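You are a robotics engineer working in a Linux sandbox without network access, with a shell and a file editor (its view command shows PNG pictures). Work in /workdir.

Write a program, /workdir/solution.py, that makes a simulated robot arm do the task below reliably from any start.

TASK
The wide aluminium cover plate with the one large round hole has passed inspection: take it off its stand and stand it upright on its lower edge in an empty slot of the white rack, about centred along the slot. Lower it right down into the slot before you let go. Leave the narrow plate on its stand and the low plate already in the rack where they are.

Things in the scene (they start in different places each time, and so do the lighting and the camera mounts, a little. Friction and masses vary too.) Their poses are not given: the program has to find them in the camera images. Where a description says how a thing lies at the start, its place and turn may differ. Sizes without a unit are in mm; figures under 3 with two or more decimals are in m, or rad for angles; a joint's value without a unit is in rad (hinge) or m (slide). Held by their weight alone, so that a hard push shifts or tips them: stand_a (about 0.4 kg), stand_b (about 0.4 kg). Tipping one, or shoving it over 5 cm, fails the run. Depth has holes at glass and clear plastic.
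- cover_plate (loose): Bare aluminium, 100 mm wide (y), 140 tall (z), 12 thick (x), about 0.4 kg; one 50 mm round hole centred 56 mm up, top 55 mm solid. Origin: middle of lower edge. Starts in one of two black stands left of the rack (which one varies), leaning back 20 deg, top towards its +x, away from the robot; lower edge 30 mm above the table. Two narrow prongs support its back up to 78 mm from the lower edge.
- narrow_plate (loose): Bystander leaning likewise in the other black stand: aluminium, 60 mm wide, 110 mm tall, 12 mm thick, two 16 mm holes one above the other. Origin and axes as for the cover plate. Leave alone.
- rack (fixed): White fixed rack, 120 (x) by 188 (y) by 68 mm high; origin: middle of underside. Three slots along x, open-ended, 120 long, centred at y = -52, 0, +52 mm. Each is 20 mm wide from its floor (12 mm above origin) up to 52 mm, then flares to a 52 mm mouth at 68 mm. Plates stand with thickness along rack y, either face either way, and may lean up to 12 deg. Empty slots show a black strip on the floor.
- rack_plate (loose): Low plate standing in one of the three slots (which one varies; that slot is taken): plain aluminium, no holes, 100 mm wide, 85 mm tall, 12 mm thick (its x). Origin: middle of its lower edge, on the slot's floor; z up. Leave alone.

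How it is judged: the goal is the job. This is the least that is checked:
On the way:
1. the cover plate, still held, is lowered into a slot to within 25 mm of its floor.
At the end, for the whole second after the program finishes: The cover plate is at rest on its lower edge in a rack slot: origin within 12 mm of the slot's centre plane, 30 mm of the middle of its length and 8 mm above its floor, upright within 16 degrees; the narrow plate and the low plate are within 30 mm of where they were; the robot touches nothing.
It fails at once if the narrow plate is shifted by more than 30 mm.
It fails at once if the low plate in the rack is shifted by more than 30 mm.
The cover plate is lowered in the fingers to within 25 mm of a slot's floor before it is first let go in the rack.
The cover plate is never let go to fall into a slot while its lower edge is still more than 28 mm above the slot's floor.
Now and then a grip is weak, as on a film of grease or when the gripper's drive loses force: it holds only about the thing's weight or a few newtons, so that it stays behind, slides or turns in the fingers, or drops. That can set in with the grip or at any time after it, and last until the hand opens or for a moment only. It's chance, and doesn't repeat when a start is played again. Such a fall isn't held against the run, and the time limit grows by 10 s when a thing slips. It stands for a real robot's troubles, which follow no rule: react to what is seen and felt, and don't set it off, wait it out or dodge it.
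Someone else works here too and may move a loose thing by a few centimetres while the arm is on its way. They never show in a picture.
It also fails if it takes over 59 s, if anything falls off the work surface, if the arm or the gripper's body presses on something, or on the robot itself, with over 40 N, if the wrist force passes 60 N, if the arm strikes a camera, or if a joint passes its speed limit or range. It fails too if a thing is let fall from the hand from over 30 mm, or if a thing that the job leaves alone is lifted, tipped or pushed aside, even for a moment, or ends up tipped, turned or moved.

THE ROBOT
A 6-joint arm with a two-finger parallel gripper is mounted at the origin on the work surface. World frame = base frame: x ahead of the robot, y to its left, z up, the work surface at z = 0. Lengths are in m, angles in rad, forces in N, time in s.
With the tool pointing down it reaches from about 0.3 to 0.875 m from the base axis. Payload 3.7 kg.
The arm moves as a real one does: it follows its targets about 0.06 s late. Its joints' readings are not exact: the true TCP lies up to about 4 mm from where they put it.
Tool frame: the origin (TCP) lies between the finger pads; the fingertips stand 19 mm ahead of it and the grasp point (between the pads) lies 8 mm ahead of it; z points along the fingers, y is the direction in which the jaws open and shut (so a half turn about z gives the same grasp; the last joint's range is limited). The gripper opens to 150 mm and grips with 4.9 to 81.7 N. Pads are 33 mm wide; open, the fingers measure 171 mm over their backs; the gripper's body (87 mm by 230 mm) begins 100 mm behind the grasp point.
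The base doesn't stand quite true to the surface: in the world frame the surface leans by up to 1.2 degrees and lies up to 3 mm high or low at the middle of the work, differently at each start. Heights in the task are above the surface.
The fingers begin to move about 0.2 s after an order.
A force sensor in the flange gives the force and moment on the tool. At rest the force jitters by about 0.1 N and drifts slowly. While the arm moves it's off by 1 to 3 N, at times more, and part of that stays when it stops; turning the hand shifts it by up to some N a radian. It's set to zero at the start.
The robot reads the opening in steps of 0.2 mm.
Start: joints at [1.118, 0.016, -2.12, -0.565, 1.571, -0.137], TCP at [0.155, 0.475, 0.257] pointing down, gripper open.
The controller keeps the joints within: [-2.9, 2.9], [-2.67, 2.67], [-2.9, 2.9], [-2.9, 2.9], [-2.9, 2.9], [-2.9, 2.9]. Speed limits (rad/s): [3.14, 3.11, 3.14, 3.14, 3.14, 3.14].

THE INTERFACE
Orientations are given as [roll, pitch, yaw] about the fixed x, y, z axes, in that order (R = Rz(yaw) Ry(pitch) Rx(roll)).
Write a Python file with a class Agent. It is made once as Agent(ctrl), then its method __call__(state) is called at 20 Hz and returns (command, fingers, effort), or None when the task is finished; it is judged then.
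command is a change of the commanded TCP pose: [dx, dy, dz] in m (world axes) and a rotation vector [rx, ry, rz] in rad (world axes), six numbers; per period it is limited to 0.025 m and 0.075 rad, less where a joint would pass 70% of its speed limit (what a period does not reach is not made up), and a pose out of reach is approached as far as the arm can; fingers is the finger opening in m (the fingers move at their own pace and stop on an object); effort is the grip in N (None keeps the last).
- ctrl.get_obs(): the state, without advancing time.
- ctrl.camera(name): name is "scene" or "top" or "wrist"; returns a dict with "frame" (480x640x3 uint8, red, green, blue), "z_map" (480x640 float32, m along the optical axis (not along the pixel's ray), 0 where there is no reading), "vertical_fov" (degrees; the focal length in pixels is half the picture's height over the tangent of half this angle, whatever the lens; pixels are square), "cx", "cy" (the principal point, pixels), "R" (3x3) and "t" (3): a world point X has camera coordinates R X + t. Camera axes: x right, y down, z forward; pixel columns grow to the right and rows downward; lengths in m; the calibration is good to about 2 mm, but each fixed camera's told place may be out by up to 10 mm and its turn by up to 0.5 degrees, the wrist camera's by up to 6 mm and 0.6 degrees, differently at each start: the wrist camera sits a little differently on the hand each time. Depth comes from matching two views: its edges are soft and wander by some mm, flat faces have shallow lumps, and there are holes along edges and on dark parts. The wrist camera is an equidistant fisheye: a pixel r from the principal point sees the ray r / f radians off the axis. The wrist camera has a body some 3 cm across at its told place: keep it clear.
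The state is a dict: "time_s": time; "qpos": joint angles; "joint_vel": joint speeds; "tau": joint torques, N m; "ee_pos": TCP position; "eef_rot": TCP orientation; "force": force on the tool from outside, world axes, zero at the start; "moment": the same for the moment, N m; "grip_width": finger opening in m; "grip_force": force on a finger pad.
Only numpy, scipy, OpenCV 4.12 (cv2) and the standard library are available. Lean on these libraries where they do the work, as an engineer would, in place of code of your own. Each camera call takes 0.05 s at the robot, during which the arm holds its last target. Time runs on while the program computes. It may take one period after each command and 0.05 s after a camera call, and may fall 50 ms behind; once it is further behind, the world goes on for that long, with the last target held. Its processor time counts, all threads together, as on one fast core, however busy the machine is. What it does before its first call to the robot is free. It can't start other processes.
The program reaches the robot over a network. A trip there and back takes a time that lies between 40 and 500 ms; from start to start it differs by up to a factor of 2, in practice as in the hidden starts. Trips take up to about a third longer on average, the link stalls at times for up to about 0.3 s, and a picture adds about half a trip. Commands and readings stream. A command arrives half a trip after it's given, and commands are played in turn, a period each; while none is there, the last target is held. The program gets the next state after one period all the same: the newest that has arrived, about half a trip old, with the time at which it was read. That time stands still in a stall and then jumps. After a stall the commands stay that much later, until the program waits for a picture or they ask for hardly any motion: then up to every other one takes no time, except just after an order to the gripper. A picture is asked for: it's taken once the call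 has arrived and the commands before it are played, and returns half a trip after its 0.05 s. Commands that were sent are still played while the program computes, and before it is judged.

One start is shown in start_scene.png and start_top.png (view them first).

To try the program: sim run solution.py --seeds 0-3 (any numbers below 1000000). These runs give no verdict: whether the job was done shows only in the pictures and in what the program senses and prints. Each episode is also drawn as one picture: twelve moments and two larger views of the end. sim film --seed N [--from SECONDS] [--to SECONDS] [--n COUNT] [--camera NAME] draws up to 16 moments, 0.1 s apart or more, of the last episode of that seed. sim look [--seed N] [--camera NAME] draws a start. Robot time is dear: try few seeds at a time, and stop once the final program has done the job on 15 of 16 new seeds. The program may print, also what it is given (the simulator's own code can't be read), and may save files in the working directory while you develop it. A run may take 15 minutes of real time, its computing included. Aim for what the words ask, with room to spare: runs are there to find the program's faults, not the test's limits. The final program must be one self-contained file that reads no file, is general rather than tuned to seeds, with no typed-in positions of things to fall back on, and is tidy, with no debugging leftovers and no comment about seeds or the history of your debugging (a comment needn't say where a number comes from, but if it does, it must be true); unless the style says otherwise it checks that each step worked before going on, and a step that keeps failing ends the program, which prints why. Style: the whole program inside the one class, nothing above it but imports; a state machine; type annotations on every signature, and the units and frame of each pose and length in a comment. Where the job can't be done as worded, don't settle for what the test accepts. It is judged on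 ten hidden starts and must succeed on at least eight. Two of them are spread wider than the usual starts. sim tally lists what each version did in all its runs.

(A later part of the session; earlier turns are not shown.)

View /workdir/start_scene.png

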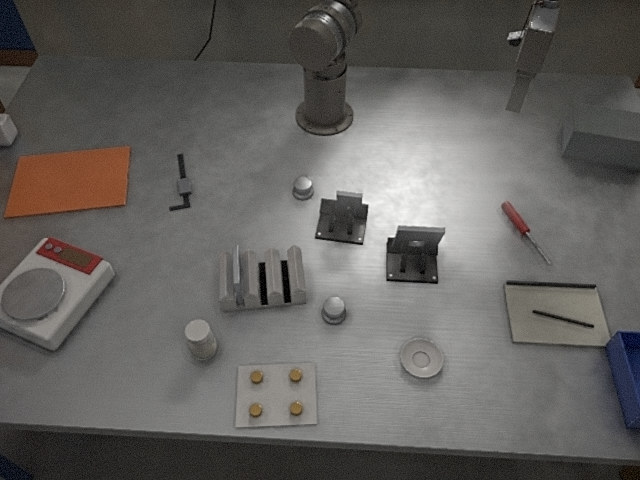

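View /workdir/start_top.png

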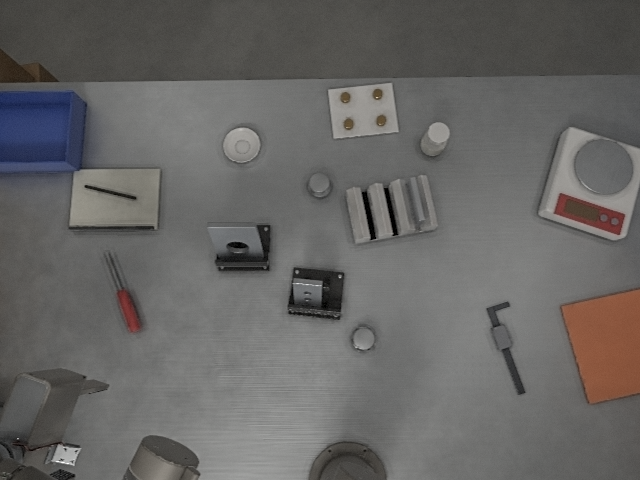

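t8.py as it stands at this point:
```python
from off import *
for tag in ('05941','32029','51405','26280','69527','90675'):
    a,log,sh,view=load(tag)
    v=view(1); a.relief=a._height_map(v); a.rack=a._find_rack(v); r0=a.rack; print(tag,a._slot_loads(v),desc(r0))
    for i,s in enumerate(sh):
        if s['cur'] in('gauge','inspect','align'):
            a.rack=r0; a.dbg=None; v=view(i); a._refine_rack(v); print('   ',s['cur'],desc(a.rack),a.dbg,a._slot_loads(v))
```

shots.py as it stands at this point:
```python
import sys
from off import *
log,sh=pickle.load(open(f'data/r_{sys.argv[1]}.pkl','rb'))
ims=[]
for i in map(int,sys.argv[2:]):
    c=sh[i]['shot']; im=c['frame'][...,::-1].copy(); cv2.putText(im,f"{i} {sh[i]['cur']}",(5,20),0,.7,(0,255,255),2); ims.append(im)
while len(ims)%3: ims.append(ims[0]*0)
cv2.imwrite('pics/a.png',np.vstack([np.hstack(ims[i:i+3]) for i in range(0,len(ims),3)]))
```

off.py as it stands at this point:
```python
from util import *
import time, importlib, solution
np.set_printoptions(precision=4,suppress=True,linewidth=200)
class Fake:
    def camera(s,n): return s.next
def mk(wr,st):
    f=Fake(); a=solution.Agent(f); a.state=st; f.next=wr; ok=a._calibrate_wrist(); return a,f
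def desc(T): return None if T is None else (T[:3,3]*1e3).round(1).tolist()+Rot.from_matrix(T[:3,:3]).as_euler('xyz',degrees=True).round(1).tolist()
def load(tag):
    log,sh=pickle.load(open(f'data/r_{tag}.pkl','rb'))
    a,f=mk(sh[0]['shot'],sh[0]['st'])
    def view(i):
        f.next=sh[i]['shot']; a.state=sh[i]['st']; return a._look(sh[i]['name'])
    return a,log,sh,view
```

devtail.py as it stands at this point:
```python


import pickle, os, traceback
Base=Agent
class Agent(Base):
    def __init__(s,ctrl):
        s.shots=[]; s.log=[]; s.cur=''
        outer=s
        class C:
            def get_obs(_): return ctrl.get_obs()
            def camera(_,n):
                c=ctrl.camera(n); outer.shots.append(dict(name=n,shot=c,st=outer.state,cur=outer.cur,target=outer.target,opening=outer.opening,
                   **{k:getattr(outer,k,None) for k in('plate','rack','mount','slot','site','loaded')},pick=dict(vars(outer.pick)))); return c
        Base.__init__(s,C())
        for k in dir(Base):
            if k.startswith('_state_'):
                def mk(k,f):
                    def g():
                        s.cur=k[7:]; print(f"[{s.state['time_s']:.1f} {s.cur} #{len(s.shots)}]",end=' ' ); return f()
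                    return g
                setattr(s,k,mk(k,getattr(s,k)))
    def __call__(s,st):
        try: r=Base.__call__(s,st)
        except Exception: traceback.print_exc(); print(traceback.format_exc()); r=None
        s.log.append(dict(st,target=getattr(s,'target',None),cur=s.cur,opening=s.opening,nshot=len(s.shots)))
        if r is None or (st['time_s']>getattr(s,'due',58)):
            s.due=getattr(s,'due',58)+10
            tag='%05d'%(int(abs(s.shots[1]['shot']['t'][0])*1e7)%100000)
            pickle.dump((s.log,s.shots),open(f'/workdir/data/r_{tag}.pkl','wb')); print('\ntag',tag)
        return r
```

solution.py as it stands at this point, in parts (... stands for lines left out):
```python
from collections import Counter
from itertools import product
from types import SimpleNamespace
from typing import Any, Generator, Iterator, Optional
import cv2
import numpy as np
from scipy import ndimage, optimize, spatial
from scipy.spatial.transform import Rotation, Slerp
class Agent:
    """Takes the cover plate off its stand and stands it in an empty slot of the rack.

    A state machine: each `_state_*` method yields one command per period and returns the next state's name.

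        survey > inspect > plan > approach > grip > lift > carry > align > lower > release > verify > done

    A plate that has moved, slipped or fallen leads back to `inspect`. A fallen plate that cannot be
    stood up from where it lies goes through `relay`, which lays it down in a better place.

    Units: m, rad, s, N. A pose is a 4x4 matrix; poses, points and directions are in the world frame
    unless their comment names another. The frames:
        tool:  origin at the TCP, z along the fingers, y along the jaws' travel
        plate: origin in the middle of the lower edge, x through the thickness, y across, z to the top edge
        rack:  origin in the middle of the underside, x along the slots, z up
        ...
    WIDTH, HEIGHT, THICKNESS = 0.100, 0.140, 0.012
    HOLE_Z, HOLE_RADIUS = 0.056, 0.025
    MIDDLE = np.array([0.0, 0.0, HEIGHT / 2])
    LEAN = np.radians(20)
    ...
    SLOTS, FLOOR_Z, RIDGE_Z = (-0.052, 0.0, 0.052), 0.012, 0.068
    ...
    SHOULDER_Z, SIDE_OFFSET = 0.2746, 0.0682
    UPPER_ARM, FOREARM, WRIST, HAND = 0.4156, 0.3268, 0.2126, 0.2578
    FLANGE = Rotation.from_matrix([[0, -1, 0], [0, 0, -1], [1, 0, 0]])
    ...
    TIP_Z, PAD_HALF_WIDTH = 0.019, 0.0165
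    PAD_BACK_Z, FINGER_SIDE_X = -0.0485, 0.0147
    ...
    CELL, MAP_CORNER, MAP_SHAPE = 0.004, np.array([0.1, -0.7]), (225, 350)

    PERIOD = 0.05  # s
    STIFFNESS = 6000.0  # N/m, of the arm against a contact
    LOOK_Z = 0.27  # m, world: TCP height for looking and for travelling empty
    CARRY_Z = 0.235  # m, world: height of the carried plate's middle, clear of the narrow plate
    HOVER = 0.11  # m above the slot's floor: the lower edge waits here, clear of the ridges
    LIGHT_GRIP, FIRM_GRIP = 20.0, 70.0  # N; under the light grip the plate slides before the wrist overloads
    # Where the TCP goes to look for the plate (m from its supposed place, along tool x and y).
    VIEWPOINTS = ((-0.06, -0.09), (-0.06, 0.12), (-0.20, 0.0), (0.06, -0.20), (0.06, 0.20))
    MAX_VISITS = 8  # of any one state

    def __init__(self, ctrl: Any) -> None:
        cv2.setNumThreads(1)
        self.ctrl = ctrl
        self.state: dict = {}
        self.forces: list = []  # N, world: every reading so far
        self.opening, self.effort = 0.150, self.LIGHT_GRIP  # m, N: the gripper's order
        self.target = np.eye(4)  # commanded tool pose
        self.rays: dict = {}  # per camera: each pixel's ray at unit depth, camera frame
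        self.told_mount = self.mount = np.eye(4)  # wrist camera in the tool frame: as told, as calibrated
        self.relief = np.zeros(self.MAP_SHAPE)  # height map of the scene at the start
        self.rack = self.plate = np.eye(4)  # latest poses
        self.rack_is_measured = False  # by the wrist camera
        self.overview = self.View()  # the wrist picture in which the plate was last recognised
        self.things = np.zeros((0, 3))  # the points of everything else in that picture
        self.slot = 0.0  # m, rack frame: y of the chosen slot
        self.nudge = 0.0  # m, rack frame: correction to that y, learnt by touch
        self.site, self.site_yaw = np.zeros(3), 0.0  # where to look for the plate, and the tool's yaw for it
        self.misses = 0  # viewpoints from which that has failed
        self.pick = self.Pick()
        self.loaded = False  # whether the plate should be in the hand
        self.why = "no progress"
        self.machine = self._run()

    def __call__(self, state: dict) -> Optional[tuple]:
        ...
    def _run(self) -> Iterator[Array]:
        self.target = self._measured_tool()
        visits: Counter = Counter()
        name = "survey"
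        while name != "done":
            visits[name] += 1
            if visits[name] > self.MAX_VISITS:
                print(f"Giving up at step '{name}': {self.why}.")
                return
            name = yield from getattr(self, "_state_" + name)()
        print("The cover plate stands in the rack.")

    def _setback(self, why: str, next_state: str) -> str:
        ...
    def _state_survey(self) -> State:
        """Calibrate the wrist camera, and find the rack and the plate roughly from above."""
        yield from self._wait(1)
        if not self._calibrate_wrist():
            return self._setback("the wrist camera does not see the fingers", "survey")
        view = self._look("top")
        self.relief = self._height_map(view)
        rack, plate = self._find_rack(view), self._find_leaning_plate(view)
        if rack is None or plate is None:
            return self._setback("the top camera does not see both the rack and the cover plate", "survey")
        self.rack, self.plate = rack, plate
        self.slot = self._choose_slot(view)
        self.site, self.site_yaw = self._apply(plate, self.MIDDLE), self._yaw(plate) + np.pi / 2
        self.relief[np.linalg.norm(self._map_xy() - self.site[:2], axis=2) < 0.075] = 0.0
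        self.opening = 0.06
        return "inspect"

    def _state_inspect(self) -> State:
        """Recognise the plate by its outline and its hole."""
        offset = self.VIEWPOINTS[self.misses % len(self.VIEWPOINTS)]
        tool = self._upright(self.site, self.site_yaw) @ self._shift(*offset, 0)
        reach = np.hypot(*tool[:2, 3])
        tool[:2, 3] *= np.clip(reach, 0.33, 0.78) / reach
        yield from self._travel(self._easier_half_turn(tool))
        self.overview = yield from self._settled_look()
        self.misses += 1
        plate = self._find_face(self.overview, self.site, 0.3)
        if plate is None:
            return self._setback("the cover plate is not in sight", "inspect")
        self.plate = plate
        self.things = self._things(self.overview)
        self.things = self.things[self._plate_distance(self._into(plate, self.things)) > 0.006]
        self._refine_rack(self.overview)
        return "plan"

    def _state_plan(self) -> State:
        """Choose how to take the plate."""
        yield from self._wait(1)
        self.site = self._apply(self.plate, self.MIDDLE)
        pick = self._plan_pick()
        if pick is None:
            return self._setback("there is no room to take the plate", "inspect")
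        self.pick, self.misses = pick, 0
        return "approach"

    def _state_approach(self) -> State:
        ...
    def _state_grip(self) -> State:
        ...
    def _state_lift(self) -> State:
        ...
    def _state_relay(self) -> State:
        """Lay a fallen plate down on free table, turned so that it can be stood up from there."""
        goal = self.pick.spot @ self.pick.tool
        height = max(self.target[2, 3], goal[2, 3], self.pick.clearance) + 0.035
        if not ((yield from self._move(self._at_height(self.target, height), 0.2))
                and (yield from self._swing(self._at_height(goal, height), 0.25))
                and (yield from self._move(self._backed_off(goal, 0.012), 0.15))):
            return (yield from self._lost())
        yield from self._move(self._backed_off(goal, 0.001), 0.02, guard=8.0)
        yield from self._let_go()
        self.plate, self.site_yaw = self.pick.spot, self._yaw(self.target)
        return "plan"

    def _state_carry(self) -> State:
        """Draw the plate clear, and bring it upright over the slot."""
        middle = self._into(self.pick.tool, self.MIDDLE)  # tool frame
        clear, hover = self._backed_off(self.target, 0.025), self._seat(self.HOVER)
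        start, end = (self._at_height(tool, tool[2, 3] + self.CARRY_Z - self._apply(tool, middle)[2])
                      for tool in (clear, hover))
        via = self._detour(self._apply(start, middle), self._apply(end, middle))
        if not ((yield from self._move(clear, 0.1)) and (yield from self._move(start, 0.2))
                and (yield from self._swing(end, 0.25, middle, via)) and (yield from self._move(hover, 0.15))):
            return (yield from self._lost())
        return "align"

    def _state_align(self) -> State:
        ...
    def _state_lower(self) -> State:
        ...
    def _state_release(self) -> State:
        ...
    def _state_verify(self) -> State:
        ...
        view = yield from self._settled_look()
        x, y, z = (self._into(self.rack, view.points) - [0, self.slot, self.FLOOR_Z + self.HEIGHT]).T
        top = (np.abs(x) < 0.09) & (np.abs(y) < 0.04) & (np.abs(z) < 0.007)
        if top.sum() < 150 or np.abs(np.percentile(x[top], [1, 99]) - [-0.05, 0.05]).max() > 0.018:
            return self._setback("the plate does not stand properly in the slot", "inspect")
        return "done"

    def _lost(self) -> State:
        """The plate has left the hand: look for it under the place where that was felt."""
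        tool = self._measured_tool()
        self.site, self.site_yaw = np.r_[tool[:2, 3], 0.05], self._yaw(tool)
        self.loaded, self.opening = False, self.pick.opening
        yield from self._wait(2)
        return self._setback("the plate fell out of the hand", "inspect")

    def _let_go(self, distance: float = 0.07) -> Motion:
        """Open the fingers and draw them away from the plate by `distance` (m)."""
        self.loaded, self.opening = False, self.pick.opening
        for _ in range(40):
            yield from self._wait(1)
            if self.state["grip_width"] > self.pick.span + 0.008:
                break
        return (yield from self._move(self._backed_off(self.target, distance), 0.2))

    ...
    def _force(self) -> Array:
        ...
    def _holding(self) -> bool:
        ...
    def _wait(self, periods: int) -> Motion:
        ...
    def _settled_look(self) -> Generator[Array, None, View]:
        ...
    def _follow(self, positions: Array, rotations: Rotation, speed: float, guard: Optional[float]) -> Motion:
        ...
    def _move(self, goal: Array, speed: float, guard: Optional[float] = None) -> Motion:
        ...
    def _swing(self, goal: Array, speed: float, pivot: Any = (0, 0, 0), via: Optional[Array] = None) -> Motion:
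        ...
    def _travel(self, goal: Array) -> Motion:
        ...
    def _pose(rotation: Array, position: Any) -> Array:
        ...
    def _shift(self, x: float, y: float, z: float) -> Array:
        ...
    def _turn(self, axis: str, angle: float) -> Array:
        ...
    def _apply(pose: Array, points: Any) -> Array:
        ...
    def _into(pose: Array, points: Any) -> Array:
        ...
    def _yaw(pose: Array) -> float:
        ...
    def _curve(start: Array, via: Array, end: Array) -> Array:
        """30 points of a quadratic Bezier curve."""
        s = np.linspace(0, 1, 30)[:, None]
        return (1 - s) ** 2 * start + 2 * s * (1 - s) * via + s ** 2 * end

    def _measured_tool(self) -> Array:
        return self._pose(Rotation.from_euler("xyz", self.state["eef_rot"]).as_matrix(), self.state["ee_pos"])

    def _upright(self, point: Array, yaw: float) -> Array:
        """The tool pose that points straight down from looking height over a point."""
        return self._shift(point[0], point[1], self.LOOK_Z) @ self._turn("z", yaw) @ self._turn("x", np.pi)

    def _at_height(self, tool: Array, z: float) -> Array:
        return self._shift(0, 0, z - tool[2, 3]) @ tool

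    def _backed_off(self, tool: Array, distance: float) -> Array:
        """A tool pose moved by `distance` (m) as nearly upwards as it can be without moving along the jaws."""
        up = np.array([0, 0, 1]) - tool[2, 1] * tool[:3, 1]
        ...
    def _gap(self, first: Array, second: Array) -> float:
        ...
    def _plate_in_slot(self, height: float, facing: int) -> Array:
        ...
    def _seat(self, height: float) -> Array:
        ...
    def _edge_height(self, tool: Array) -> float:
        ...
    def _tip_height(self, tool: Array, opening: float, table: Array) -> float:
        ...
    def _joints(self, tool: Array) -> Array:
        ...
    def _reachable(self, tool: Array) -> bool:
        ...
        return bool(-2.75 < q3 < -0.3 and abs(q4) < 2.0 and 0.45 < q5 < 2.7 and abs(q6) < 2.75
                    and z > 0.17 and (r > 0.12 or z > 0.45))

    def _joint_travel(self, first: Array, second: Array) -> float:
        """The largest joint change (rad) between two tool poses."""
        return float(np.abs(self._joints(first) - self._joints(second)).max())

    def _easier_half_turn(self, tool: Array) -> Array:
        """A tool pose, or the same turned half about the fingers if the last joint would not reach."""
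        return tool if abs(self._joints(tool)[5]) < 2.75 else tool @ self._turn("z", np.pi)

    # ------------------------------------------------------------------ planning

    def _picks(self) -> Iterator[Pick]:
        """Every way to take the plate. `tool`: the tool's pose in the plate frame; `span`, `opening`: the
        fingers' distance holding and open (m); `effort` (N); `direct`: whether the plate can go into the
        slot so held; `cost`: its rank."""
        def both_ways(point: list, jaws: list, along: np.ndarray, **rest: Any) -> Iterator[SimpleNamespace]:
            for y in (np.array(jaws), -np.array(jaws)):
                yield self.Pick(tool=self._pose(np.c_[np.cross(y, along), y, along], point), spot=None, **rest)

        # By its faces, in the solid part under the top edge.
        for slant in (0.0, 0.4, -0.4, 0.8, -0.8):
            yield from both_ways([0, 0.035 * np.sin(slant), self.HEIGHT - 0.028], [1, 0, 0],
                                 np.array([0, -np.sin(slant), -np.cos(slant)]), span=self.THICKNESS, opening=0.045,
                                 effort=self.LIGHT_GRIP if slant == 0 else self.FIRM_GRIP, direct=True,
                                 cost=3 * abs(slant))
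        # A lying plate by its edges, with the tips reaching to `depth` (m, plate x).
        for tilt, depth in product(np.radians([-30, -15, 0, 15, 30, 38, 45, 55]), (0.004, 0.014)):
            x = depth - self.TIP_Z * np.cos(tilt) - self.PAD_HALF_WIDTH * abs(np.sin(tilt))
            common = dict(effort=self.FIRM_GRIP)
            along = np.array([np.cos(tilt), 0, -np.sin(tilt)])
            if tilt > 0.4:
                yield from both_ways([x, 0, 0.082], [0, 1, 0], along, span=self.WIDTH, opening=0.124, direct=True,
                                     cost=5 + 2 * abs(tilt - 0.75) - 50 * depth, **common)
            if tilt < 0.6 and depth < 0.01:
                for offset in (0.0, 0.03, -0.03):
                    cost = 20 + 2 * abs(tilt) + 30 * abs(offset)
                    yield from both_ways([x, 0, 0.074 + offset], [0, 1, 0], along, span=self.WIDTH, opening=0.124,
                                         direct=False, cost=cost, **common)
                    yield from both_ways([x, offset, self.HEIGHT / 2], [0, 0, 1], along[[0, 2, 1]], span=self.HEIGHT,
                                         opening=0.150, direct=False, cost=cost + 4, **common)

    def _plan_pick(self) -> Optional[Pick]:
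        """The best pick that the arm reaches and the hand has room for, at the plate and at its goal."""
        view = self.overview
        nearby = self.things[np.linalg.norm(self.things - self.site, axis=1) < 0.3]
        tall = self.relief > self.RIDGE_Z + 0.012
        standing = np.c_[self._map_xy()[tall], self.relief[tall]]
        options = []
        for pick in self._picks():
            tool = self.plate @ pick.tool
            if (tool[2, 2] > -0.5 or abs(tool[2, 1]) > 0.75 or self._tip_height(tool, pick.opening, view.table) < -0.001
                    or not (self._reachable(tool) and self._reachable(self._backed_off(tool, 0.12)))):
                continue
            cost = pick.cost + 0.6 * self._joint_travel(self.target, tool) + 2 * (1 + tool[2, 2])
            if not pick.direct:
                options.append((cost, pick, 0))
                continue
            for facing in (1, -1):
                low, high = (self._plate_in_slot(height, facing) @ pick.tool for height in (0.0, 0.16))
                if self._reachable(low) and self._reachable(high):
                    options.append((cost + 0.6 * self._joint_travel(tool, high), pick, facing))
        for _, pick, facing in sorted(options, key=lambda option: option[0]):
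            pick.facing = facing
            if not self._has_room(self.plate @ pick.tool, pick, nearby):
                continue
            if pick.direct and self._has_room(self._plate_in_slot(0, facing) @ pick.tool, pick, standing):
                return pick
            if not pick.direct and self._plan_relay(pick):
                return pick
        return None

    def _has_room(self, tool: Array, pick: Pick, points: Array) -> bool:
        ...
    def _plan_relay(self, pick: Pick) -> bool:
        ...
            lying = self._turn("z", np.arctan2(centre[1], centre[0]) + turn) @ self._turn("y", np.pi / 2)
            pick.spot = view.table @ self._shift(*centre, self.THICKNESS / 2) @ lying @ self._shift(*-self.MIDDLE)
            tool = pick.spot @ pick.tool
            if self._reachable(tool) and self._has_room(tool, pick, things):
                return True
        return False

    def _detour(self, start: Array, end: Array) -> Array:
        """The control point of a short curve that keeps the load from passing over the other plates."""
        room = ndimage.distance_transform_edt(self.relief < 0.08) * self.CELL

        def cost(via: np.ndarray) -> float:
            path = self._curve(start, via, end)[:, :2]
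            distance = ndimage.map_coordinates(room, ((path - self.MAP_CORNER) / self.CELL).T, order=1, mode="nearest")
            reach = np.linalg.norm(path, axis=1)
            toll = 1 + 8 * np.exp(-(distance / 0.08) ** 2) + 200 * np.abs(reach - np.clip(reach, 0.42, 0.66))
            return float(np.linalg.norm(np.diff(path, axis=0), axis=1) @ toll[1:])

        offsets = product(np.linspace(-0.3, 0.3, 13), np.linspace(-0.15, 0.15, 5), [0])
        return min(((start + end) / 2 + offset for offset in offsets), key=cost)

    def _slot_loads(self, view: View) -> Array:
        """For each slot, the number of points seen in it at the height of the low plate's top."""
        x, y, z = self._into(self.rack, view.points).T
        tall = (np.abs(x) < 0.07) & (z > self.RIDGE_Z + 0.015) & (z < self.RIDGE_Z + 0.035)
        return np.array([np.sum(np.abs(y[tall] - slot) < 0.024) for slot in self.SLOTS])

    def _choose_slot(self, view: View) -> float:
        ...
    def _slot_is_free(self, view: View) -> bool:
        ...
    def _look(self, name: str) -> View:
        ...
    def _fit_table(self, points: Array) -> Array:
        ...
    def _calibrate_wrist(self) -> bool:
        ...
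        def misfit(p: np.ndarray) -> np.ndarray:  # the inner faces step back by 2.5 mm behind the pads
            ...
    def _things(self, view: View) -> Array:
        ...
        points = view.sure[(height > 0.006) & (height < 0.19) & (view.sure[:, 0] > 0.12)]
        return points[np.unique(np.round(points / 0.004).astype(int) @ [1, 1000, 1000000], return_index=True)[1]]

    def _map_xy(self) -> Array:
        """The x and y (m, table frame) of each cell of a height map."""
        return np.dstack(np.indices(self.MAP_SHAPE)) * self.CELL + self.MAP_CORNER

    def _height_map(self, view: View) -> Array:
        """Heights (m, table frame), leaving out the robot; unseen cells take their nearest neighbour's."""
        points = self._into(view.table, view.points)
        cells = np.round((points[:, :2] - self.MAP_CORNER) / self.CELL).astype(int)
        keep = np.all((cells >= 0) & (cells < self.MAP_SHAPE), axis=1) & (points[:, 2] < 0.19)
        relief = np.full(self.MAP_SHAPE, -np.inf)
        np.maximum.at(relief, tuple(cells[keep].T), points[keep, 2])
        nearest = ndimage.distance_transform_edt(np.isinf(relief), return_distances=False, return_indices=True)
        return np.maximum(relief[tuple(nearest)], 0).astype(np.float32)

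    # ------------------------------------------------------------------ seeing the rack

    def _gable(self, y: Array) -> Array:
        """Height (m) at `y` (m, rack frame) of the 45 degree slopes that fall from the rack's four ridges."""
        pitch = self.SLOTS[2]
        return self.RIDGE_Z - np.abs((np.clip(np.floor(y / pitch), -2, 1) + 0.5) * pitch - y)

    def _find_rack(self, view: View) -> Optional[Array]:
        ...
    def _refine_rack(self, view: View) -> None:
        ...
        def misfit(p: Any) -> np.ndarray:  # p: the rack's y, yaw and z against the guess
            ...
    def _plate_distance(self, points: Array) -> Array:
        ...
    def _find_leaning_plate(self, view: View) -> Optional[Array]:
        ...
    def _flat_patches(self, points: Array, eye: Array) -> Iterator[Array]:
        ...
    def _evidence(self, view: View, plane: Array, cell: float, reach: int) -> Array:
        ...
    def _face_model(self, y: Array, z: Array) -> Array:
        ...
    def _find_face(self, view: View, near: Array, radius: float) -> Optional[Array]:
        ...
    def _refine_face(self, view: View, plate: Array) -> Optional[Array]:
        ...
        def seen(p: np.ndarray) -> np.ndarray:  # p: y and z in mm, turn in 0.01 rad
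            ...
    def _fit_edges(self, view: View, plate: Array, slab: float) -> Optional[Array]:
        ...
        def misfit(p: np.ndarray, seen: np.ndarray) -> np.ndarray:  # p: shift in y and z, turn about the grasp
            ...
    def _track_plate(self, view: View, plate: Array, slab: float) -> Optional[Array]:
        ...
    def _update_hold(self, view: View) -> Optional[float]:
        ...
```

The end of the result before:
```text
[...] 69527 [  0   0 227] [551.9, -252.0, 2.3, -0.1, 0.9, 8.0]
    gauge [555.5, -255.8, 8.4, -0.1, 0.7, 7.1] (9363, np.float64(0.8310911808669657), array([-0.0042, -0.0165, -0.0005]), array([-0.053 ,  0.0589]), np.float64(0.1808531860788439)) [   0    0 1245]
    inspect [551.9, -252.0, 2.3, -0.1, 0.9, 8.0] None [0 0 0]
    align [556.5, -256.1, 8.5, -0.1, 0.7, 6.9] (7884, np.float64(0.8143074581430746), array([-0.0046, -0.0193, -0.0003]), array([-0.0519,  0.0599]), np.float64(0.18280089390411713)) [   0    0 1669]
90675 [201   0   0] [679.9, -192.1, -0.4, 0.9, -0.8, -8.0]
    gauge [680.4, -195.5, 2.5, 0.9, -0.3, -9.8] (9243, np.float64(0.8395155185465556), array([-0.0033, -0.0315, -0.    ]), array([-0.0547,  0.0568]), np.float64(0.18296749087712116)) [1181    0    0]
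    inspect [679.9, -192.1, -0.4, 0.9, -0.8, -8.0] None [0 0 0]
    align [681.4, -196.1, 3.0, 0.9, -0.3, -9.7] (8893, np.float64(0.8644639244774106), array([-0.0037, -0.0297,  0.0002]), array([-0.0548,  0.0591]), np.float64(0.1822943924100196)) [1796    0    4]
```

```bash
cd /workdir; python3 - <<'E'
s=open('solution.py').read()
s=s.replace("(z > self.RIDGE_Z + 0.015) & (z < self.RIDGE_Z + 0.035)","(z > self.RIDGE_Z + 0.003) & (z < self.RIDGE_Z + 0.035)").replace("np.abs(y[tall] - slot) < 0.024","np.abs(y[tall] - slot) < 0.018")
open('solution.py','w').write(s)
E
python3 t8.py | grep -v '^ '; (cat solution.py devtail.py; echo "SALT,LO,HI=0,30,55"; cat droptail.py) > drop.py; sim run drop.py --seeds 8-9
```

```text
05941 [458   0   0] [464.0, -208.0, 2.9, -0.1, 0.8, 4.0]
32029 [393   0   0] [584.0, -216.0, -7.7, 1.0, -0.0, 4.0]
51405 [445   1   0] [492.0, -312.0, -4.5, 0.8, -0.3, -4.0]
26280 [  0   0 174] [611.9, -152.0, 7.7, 0.3, -1.0, -16.0]
69527 [  0   0 398] [551.9, -252.0, 2.3, -0.1, 0.9, 8.0]
90675 [323   0   0] [679.9, -192.1, -0.4, 0.9, -0.8, -8.0]
seed 8: stopped at 22.82 s: the force at the wrist passed 60 N (22.82 s, 0.52 s of it while the program computed)
  peaks (forces smoothed over 0.04 s; joint_speed as a share of its limit): {'wrist_N': 62.69, 'joint_speed': 0.53}
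  printed:
    [0.0 survey #0] [0.0 inspect #2] [4.0 plan #3] [4.1 approach #3] [8.1 grip #5] [8.9 lift #5] [10.2 carry #6] dropat 33
    12.8 s: the plate fell out of the hand
    [12.8 inspect #6] [14.6 plan #7] 14.8 s: there is no room to take the plate
    [14.8 inspect #7] [16.4 plan #8] 16.6 s: there is no room to take the plate
    [16.6 inspect #8] [18.1 plan #9] [18.1 approach #9] 
seed 9: ran (29.61 s, 3.24 s of it while the program computed)
  peaks (forces smoothed over 0.04 s; joint_speed as a share of its limit): {'wrist_N': 5.65, 'joint_speed': 0.54}
  printed:
    [0.0 survey #0] [0.0 inspect #2] [3.6 plan #3] [3.7 approach #3] [7.6 grip #5] [8.5 lift #5] [9.7 carry #6] dropat 42
    12.6 s: the plate fell out of the hand
    [12.6 inspect #6] 14.2 s: the cover plate is not in sight
    [14.2 inspect #7] 16.3 s: the cover plate is not in sight
    [16.3 inspect #8] 18.1 s: the cover plate is not in sight
    [18.1 inspect #9] 20.4 s: the cover plate is not in sight
    [20.4 inspect #10] 23.2 s: the cover plate is not in sight
    [23.2 inspect #11] 25.5 s: the cover plate is not in sight
    [25.5 inspect #12] 27.7 s: the cover plate is not in sight
    Giving up at step 'inspect': the cover plate is not in sight.
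    
    tag 50071
seed 8 drawn, picture: /workdir/pics/film_18_8.png
seed 9 drawn, picture: /workdir/pics/film_18_9.png
2 run
```

```bash
cd /workdir; python3 shots.py 50071 6 7 8 9 10 11; sim film --seed 8 --from 12 --to 22.8 --n 12 --camera wrist
```

View /workdir/pics/film_18_8.png

View /workdir/pics/a.png

```text
picture: /workdir/pics/part_2_8.png
```

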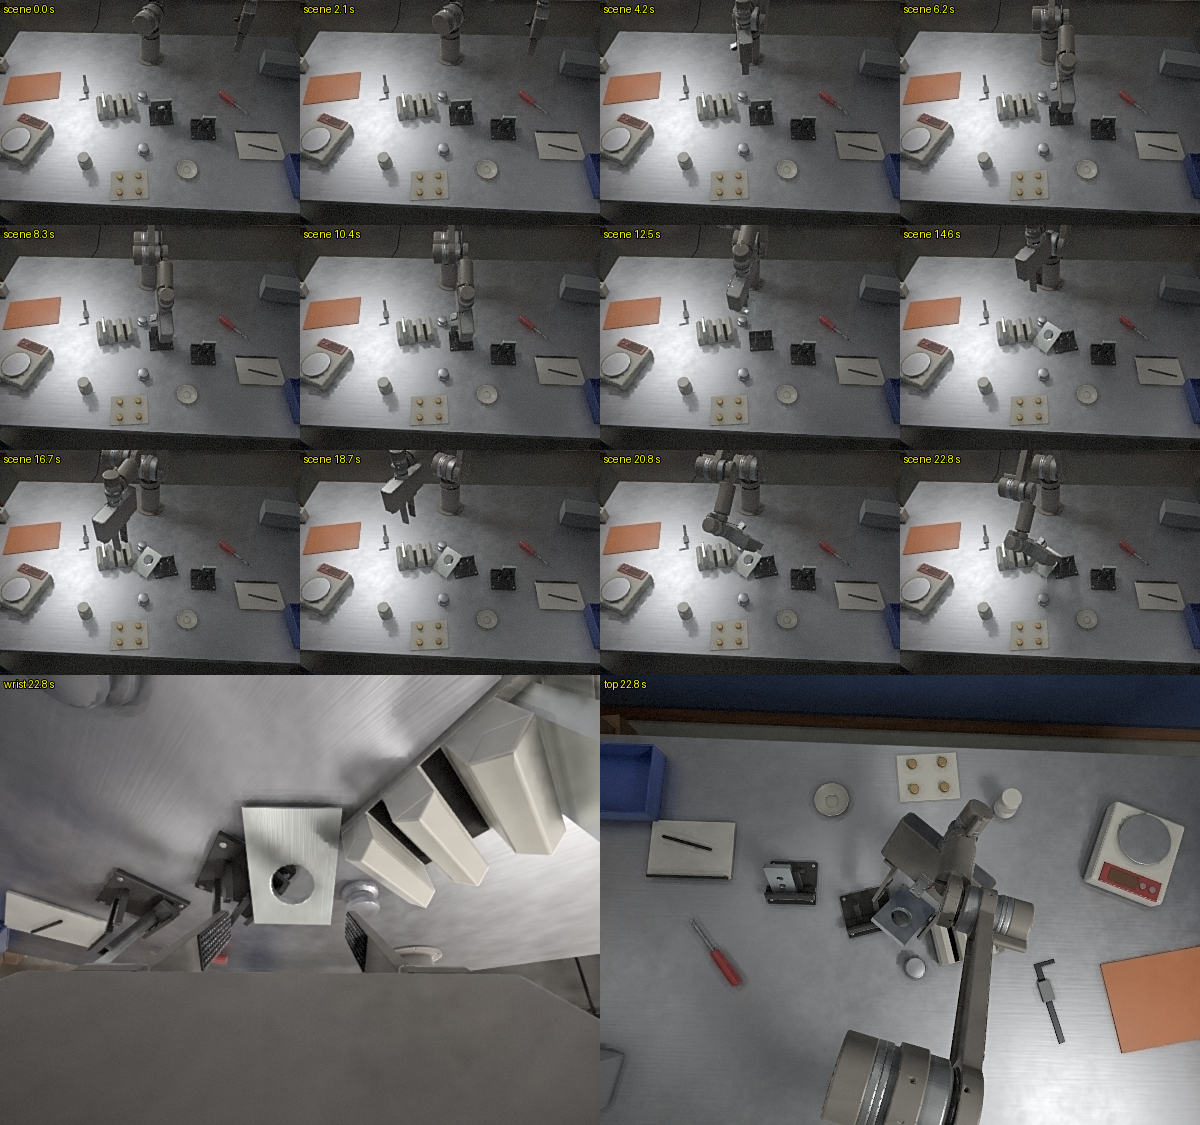

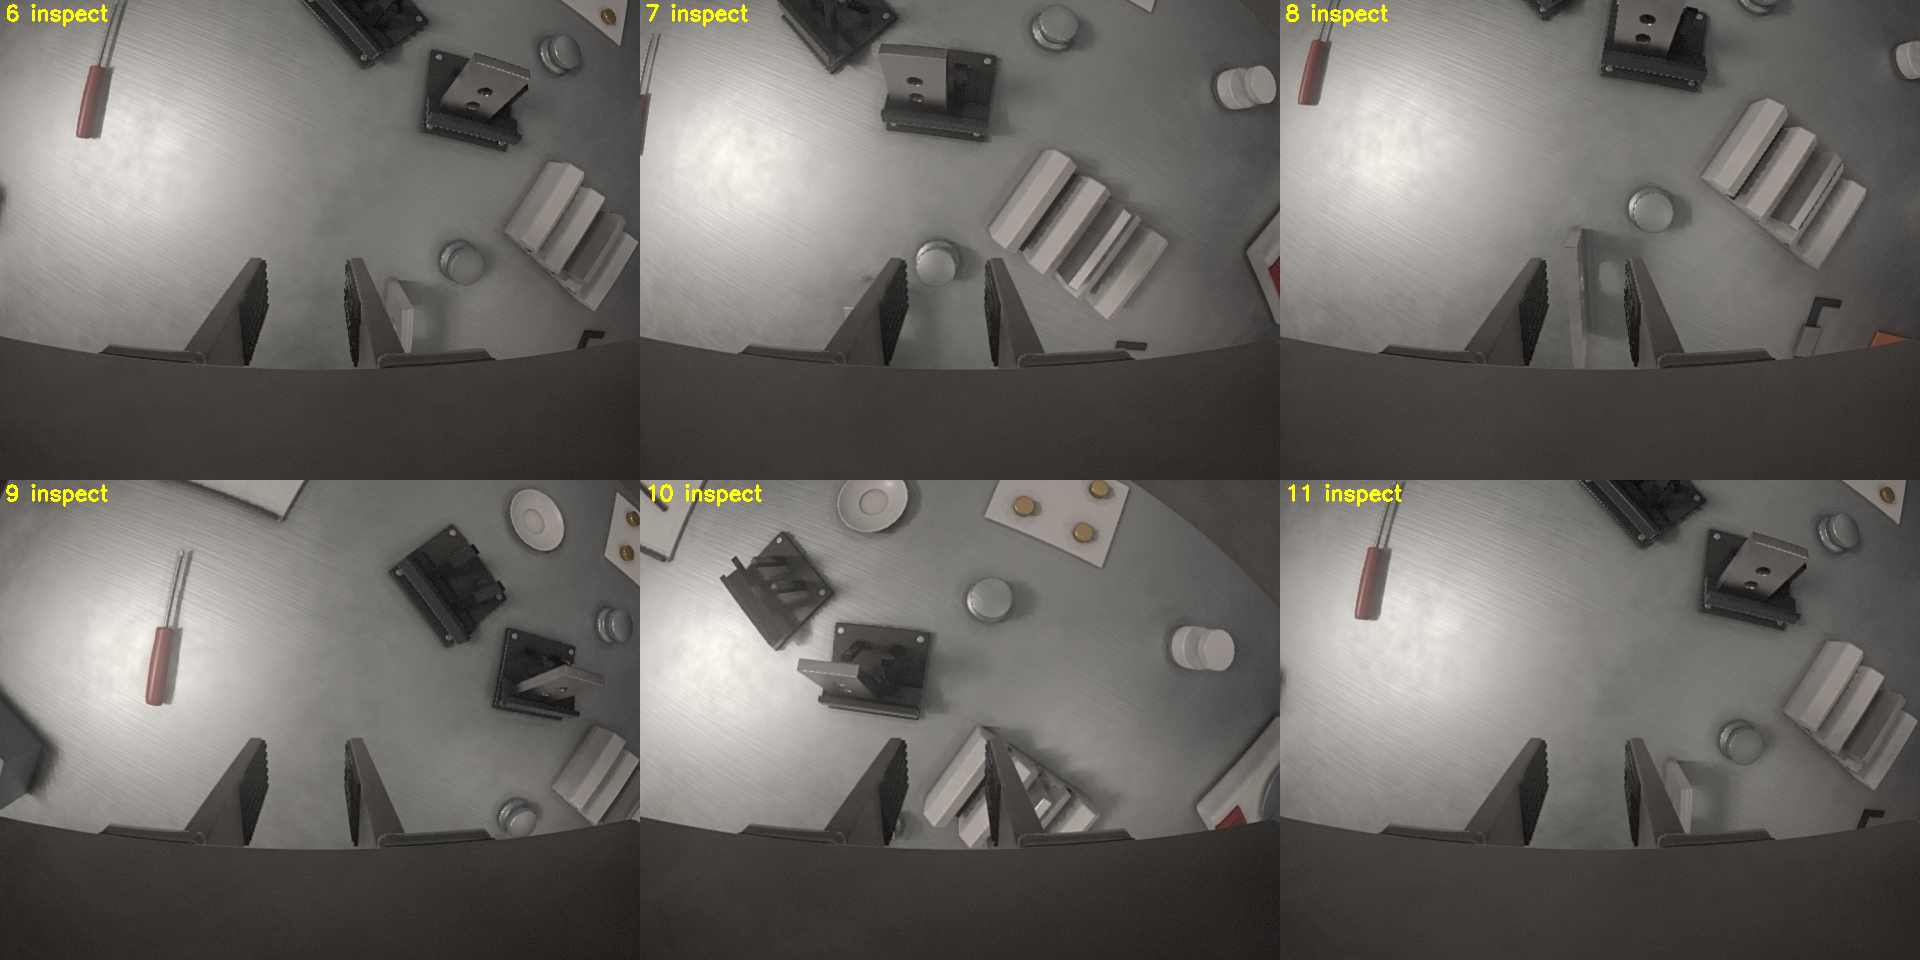

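```bash
cd /workdir; cat > ed.py <<'E'
class Ed:
    def __init__(s,f='solution.py'): s.f=f; s.s=open(f).read()
    def rep(s,a,b,n=1):
        assert s.s.count(a)==n,(a,s.s.count(a)); s.s=s.s.replace(a,b)
    def between(s,a,b,new):
        i=s.s.index(a); j=s.s.index(b,i); s.s=s.s[:i]+new+s.s[j:]
    def save(s): open(s.f,'w').write(s.s)
E
python3 - <<'E'
from ed import *
e=Ed(); rep=e.rep; between=e.between
between("    # Where the TCP goes to look","    MAX_VISITS","")
rep('''A plate that has moved, slipped or fallen leads back to `inspect`. A fallen plate that cannot be
    stood up from where it lies goes through `relay`, which lays it down in a better place.''','''A plate that has moved or stayed behind leads back to `inspect`, one that has fallen to `search`. If it
    cannot be stood up from where it lies, `relay` first lays it down in a better place.''')
rep('''        self.things = np.zeros((0, 3))  # the points of everything else in that picture
''','''        self.obstacles = self.relief  # height map of everything else, as of that picture
        self.backdrop = self.View()  # the scene camera's picture of the start
''')
rep('''        self.relief = self._height_map(view)
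        rack, plate''','''        self.backdrop = self._look("scene")
        self.relief = self._height_map(view, view.points)[0]
        rack, plate''')
between("    def _state_inspect","        self.overview = yield",'''    def _state_search(self) -> State:
        """Find out roughly where the plate has fallen."""
        if self.target[2, 3] < self.LOOK_Z:
            yield from self._move(self._at_height(self.target, self.LOOK_Z), 0.3)
        yield from self._wait(6)
        places = self._new_things(self._look("scene"))
        if places:
            self.site = places[self.searches % len(places)]
        self.searches += 1
        self.site_yaw, self.opening = self._yaw(self.target), 0.150
        return "inspect"

    def _state_inspect(self) -> State:
        """Recognise the plate by its outline and its hole."""
        viewpoints = self._viewpoints()
        yield from self._travel(viewpoints[self.misses % len(viewpoints)])
''')
rep('''        self.misses = 0  # viewpoints from which that has failed
''','''        self.misses = 0  # viewpoints from which that has failed
        self.searches = 0  # made with the scene camera since the plate was last recognised
''')
between("        plate = self._find_face(self.overview, self.site, 0.3)","        self._refine_rack(self.overview)",'''        plate = self._find_face(self.overview, self.site, 0.18)
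        if plate is None:
            return self._setback("the cover plate is not in sight", "inspect" if self.misses % 2 else "search")
        self.plate, self.searches = plate, 0
        self.obstacles = self._obstacle_map(self.overview)
''')
between('''        """The plate has left the hand''','''    def _let_go''','''        """The plate has left the hand; until it is seen, suppose it under the place where that was felt."""
        self.site, self.loaded = np.r_[self.state["ee_pos"][:2], 0.05], False
        return self._setback("the plate fell out of the hand", "search")

''')
rep("def _lost(self) -> State:","def _lost(self) -> str:")
e.s=e.s.replace("return (yield from self._lost())","return self._lost()")
rep("self.loaded, self.opening = False, self.pick.opening\n","self.loaded, self.opening = False, min(self.pick.opening, self.pick.span + 0.03)\n")
between("    def _easier_half_turn","    # ------------------------------------------------------------------ planning","")
rep('''    def _picks(self)''','''    def _viewpoints(self) -> list:
        """Tool poses from which the wrist camera sees the site past the fingers, from one side after another."""
        poses = []
        for turn, side in ((0, -1), (1, 1), (-1, 1), (0, 1), (1, -1), (-1, -1), (2, -1), (2, 1)):
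            tool = self._shift(*self.site[:2], self.LOOK_Z) @ self._turn("z", self.site_yaw + turn * np.pi / 2)
            tool = tool @ self._turn("x", np.pi) @ self._shift(-0.06, side * 0.09, 0)
            reach = np.hypot(*tool[:2, 3])
            allowed = np.clip(reach, 0.32, 0.78)
            tool[:2, 3] *= allowed / reach
            if abs(self._joints(tool)[5]) < 2.75:
                poses.append((abs(allowed - reach) > 0.07, tool))
        return [tool for _, tool in sorted(poses, key=lambda pose: pose[0])]

    def _picks(self)''')
between("    def _upright","    def _at_height","")
between("        for slant in (0.0","        # A lying plate",'''        for slant, opening in product((0.0, 0.4, -0.4, 0.8, -0.8, 1.1, -1.1, 1.4, -1.4), (0.08, 0.04)):
            yield from both_ways([0, 0.028 * np.sin(slant), self.HEIGHT - 0.028], [1, 0, 0],
                                 np.array([0, -np.sin(slant), -np.cos(slant)]), span=self.THICKNESS, opening=opening,
                                 effort=self.LIGHT_GRIP if slant == 0 else self.FIRM_GRIP, direct=True,
                                 cost=3 * abs(slant) - opening)
''')
between("        view = self.overview\n        nearby","        options = []",'''        view = self.overview
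''')
between("        for _, pick, facing in sorted(options","    def _detour",'''        above_ridges = np.where(self.obstacles > self.RIDGE_Z + 0.014, self.obstacles, 0)
        for _, pick, facing in sorted(options, key=lambda option: option[0]):
            pick.facing = facing
            if not self._has_room(self.plate @ pick.tool, pick, self.obstacles):
                continue
            if pick.direct and self._has_room(self._plate_in_slot(0, facing) @ pick.tool, pick, above_ridges):
                return pick
            if not pick.direct and self._plan_relay(pick):
                return pick
        return None

    def _has_room(self, tool: Array, pick: Pick, obstacles: Array) -> bool:
        """Whether the hand can come down to a tool pose and close without meeting a height map."""
        def box(low: Any, high: Any, step: float) -> np.ndarray:
            axes = (np.linspace(a, b, int(np.ceil((b - a) / step)) + 1) for a, b in zip(low, high))
            return np.stack(np.meshgrid(*axes), axis=-1).reshape(-1, 3)

        # Points (m, tool frame) of the fingers' sweep, and of the body, wrist and camera.
        finger = box([-0.019, pick.span / 2 + 0.008, -0.09], [0.019, pick.opening / 2 + 0.012, self.TIP_Z], 0.007)
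        bulk = np.r_[box([-0.044, -0.115, -0.2], [0.044, 0.115, -0.092], 0.025),
                     box([-0.05, -0.05, -0.31], [0.05, 0.05, -0.2], 0.025),
                     box(self.mount[:3, 3] - 0.02, self.mount[:3, 3] + 0.02, 0.025)]
        padded = cv2.dilate(obstacles, np.ones((9, 9))) + 0.012
        for distance in (0.0, 0.025, 0.06, 0.12):
            pose = np.linalg.inv(self.overview.table) @ self._backed_off(tool, distance)
            for points, heights in ((np.r_[finger, finger * [1, -1, 1]], obstacles), (bulk, padded)):
                points = self._apply(pose, points)
                below = self._sample(heights, points)
                if np.sum((below > 0) & (points[:, 2] < below + 0.002)) > (2 if heights is obstacles else 0):
                    return False
        return True

    def _plan_relay(self, pick: Pick) -> bool:
        """Give a pick its `spot`, the plate's pose lying on free table with its top edge away from the
        robot, and its `clearance`, the height (m) of what lies on the way there."""
        xy = self._map_xy()
        room = ndimage.distance_transform_edt(self.obstacles == 0) * self.CELL
        reach = np.linalg.norm(xy, axis=2)
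        merit = 6 * np.minimum(room, 0.14) - np.linalg.norm(xy - self.site[:2], axis=2)
        merit[(room < 0.09) | (reach < 0.36) | (reach > 0.66)] = -np.inf
        if not np.isfinite(merit.max()):
            return False
        centre = xy[np.unravel_index(np.argmax(merit), merit.shape)]
        nearby = ndimage.maximum_filter(self.obstacles, int(0.2 / self.CELL))
        pick.clearance = float(self._sample(nearby, np.linspace(self.site[:2], centre, 30)).max())
        spots = []
        for turn in np.radians([0, 30, -30, 60, -60]):
            lying = self._turn("z", np.arctan2(centre[1], centre[0]) + turn) @ self._turn("y", np.pi / 2)
            spot = self.overview.table @ self._shift(*centre, self.THICKNESS / 2) @ lying @ self._shift(*-self.MIDDLE)
            if self._reachable(spot @ pick.tool) and self._has_room(spot @ pick.tool, pick, self.obstacles):
                spots.append((self._joint_travel(self.plate @ pick.tool, spot @ pick.tool) + abs(turn), spot))
        for _, pick.spot in sorted(spots, key=lambda entry: entry[0]):
            if self._best_pick(pick.spot, pick.spot @ pick.tool, direct_only=True) is not None:
                return True
        return False

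''')
between("    def _plan_pick","        above_ridges",'''    def _best_pick(self, plate: Array, hand: Array, direct_only: bool = False) -> Optional[Pick]:
        """The best pick that the arm reaches and the hand has room for, both at the pose `plate` and where the
        plate is to go, for a tool now at the pose `hand`. `facing` is set as for _plate_in_slot."""
        options = []
        for pick in self._picks():
            tool = plate @ pick.tool
            if ((direct_only and not pick.direct) or tool[2, 2] > -0.5 or abs(tool[2, 1]) > 0.75
                    or self._tip_height(tool, pick.opening, self.overview.table) < -0.001
                    or not (self._reachable(tool) and self._reachable(self._backed_off(tool, 0.12)))):
                continue
            cost = pick.cost + 0.6 * self._joint_travel(hand, tool) + 2 * (1 + tool[2, 2])
            if not pick.direct:
                options.append((cost, pick, 0))
                continue
            for facing in (1, -1):
                low, high = (self._plate_in_slot(height, facing) @ pick.tool for height in (0.0, 0.16))
                if self._reachable(low) and self._reachable(high):
                    options.append((cost + 0.6 * self._joint_travel(tool, high), pick, facing))
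''')
rep("if not self._has_room(self.plate @ pick.tool, pick, self.obstacles):","if not self._has_room(plate @ pick.tool, pick, self.obstacles):")
rep("pick = self._plan_pick()","pick = self._best_pick(self.plate, self.target)")
rep('''            distance = ndimage.map_coordinates(room, ((path - self.MAP_CORNER) / self.CELL).T, order=1, mode="nearest")
''','''            distance = self._sample(room, path)
''')
between("    def _height_map","    # ------------------------------------------------------------------ seeing the rack",'''    def _sample(self, heights: Array, points: Array) -> Array:
        """A map's values under points (table frame)."""
        return ndimage.map_coordinates(heights, ((points[:, :2] - self.MAP_CORNER) / self.CELL).T, order=0, mode="nearest")

    def _height_map(self, view: View, points: Array) -> tuple:
        """The heights (m, table frame) of a view's points, leaving out the arm, with unseen cells taking their
        nearest neighbour's; and how far (m) that neighbour is."""
        points = self._into(view.table, points)
        cells = np.round((points[:, :2] - self.MAP_CORNER) / self.CELL).astype(int)
        keep = np.all((cells >= 0) & (cells < self.MAP_SHAPE), axis=1) & (points[:, 2] < 0.19)
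        heights = np.full(self.MAP_SHAPE, -np.inf)
        np.maximum.at(heights, tuple(cells[keep].T), points[keep, 2])
        distance, nearest = ndimage.distance_transform_edt(np.isinf(heights), return_indices=True)
        return np.maximum(heights[tuple(nearest)], 0).astype(np.float32), distance * self.CELL

    def _obstacle_map(self, view: View) -> Array:
        """A height map of everything but the plate, 0 on bare table: from a wrist picture, and where that
        shows nothing from the survey, widened by the top camera's error."""
        outside = self._plate_distance(self._into(self.plate, view.sure)) > 0.006
        heights, unseen = self._height_map(view, view.sure[outside])
        surveyed = cv2.dilate(np.where(self.relief > 0.018, self.relief + 0.005, 0), np.ones((7, 7)))
        own = np.linalg.norm(self._map_xy() - self._apply(self.plate, self.MIDDLE)[:2], axis=2) < 0.09
        heights = np.where(own | (unseen < 0.008), heights, np.maximum(surveyed, heights * (unseen < 0.03)))
        return np.where(heights > 0.006, heights, 0).astype(np.float32)

    def _new_things(self, view: View) -> list:
        """The places where the scene camera sees something on the table that was not there at the start,
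        the largest first."""
        height = self._into(view.table, view.grid)[..., 2]
        arm = cv2.dilate((view.valid & (height > 0.19)).astype(np.uint8), np.ones((13, 13))) > 0
        known = view.valid & self.backdrop.valid & ~arm & (height > -0.02) & (np.linalg.norm(view.grid, axis=2) > 0.16)
        nearer = cv2.blur(np.clip(self.backdrop.depth - view.depth, -0.02, 0.02) * known, (17, 17))
        labels, count = ndimage.label(nearer > 0.007)
        sizes = ndimage.sum_labels(nearer, labels, np.arange(1, count + 1))
        self.dbg = (nearer, np.sort(sizes)[::-1][:4])
        return [np.median(view.grid[known & (labels == index + 1)], axis=0)
                for index in np.argsort(-sizes)[:3] if sizes[index] > 1.5]

''')
e.save()
E
sed -i 's/if r is None or (st/if r is None or s.cur=="approach" and len(s.shots)>6 and getattr(s,"nd",0)!=len(s.shots) and DUMP or (st/; s/s.due=getattr(s,.due.,58)+10/s.nd=len(s.shots); s.due=max(58,st["time_s"]+10)/' devtail.py; sed -i 's/^Base=Agent/Base=Agent; DUMP=False/' devtail.py
cat > t9.py <<'E'
from off import *
T=time.process_time
for tag in ('05941','32029','51405','26280','69527','90675','50071'):
    a,log,sh,view=load(tag)
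    v=view(1); a.relief=a._height_map(v,v.points)[0]; a.rack=a._find_rack(v); a.slot=a._choose_slot(v); a.plate=a._find_leaning_plate(v); a.site=a._apply(a.plate,a.MIDDLE)
    a.relief[np.linalg.norm(a._map_xy() - a.site[:2], axis=2) < 0.075] = 0.0
    i=[i for i,s in enumerate(sh) if s['cur']=='inspect'][0]
    t=T(); v=a.overview=view(i); a.plate=a._find_face(v,a.site,.18); a.obstacles=a._obstacle_map(v); t1=T(); p=a._best_pick(a.plate,v.tool)
    print(tag,(a._apply(a.plate,a.MIDDLE)-a.site)*1e3,desc(p.tool),p.opening,p.facing,t1-t,T()-t1)
cv2.imwrite('pics/a.png',cv2.resize(cv2.applyColorMap(np.clip(a.obstacles/0.15*255,0,255).astype('B'),cv2.COLORMAP_TURBO),None,fx=3,fy=3,interpolation=0))
E
python3 t9.py
```

View /workdir/pics/a.png

```text
05941 [11.2705 -5.0117  9.2608] [0.0, 0.0, 112.0, 180.0, 0.0, 90.0] 0.08 -1 0.20822169199999996 0.034346221000000066
32029 [ 9.2293  2.7353 10.8577] [-11.1, 0.0, 82.0, 180.0, 45.0, 180.0] 0.124 -1 0.20619568400000032 0.05593324700000002
51405 [2.25   1.7819 7.0915] [0.0, 0.0, 112.0, 180.0, 0.0, 90.0] 0.08 -1 0.2447144429999999 0.03671075400000001
26280 [ 3.3769 -7.3546  4.7364] [0.0, 0.0, 112.0, 180.0, 0.0, 90.0] 0.08 -1 0.23940588300000032 0.03295695799999976
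69527 [16.604  -7.9059 12.3959] [0.0, 0.0, 112.0, 180.0, 0.0, 90.0] 0.08 -1 0.21840711499999976 0.03423830499999969
90675 [15.1389  7.7621 11.5722] [0.0, 0.0, 112.0, 180.0, 0.0, 90.0] 0.08 -1 0.2397877089999998 0.0421050919999999
50071 [-1.29   -7.3829  8.5477] [0.0, 0.0, 112.0, 180.0, 0.0, 90.0] 0.08 -1 0.24269189299999994 0.045966893999999314
```

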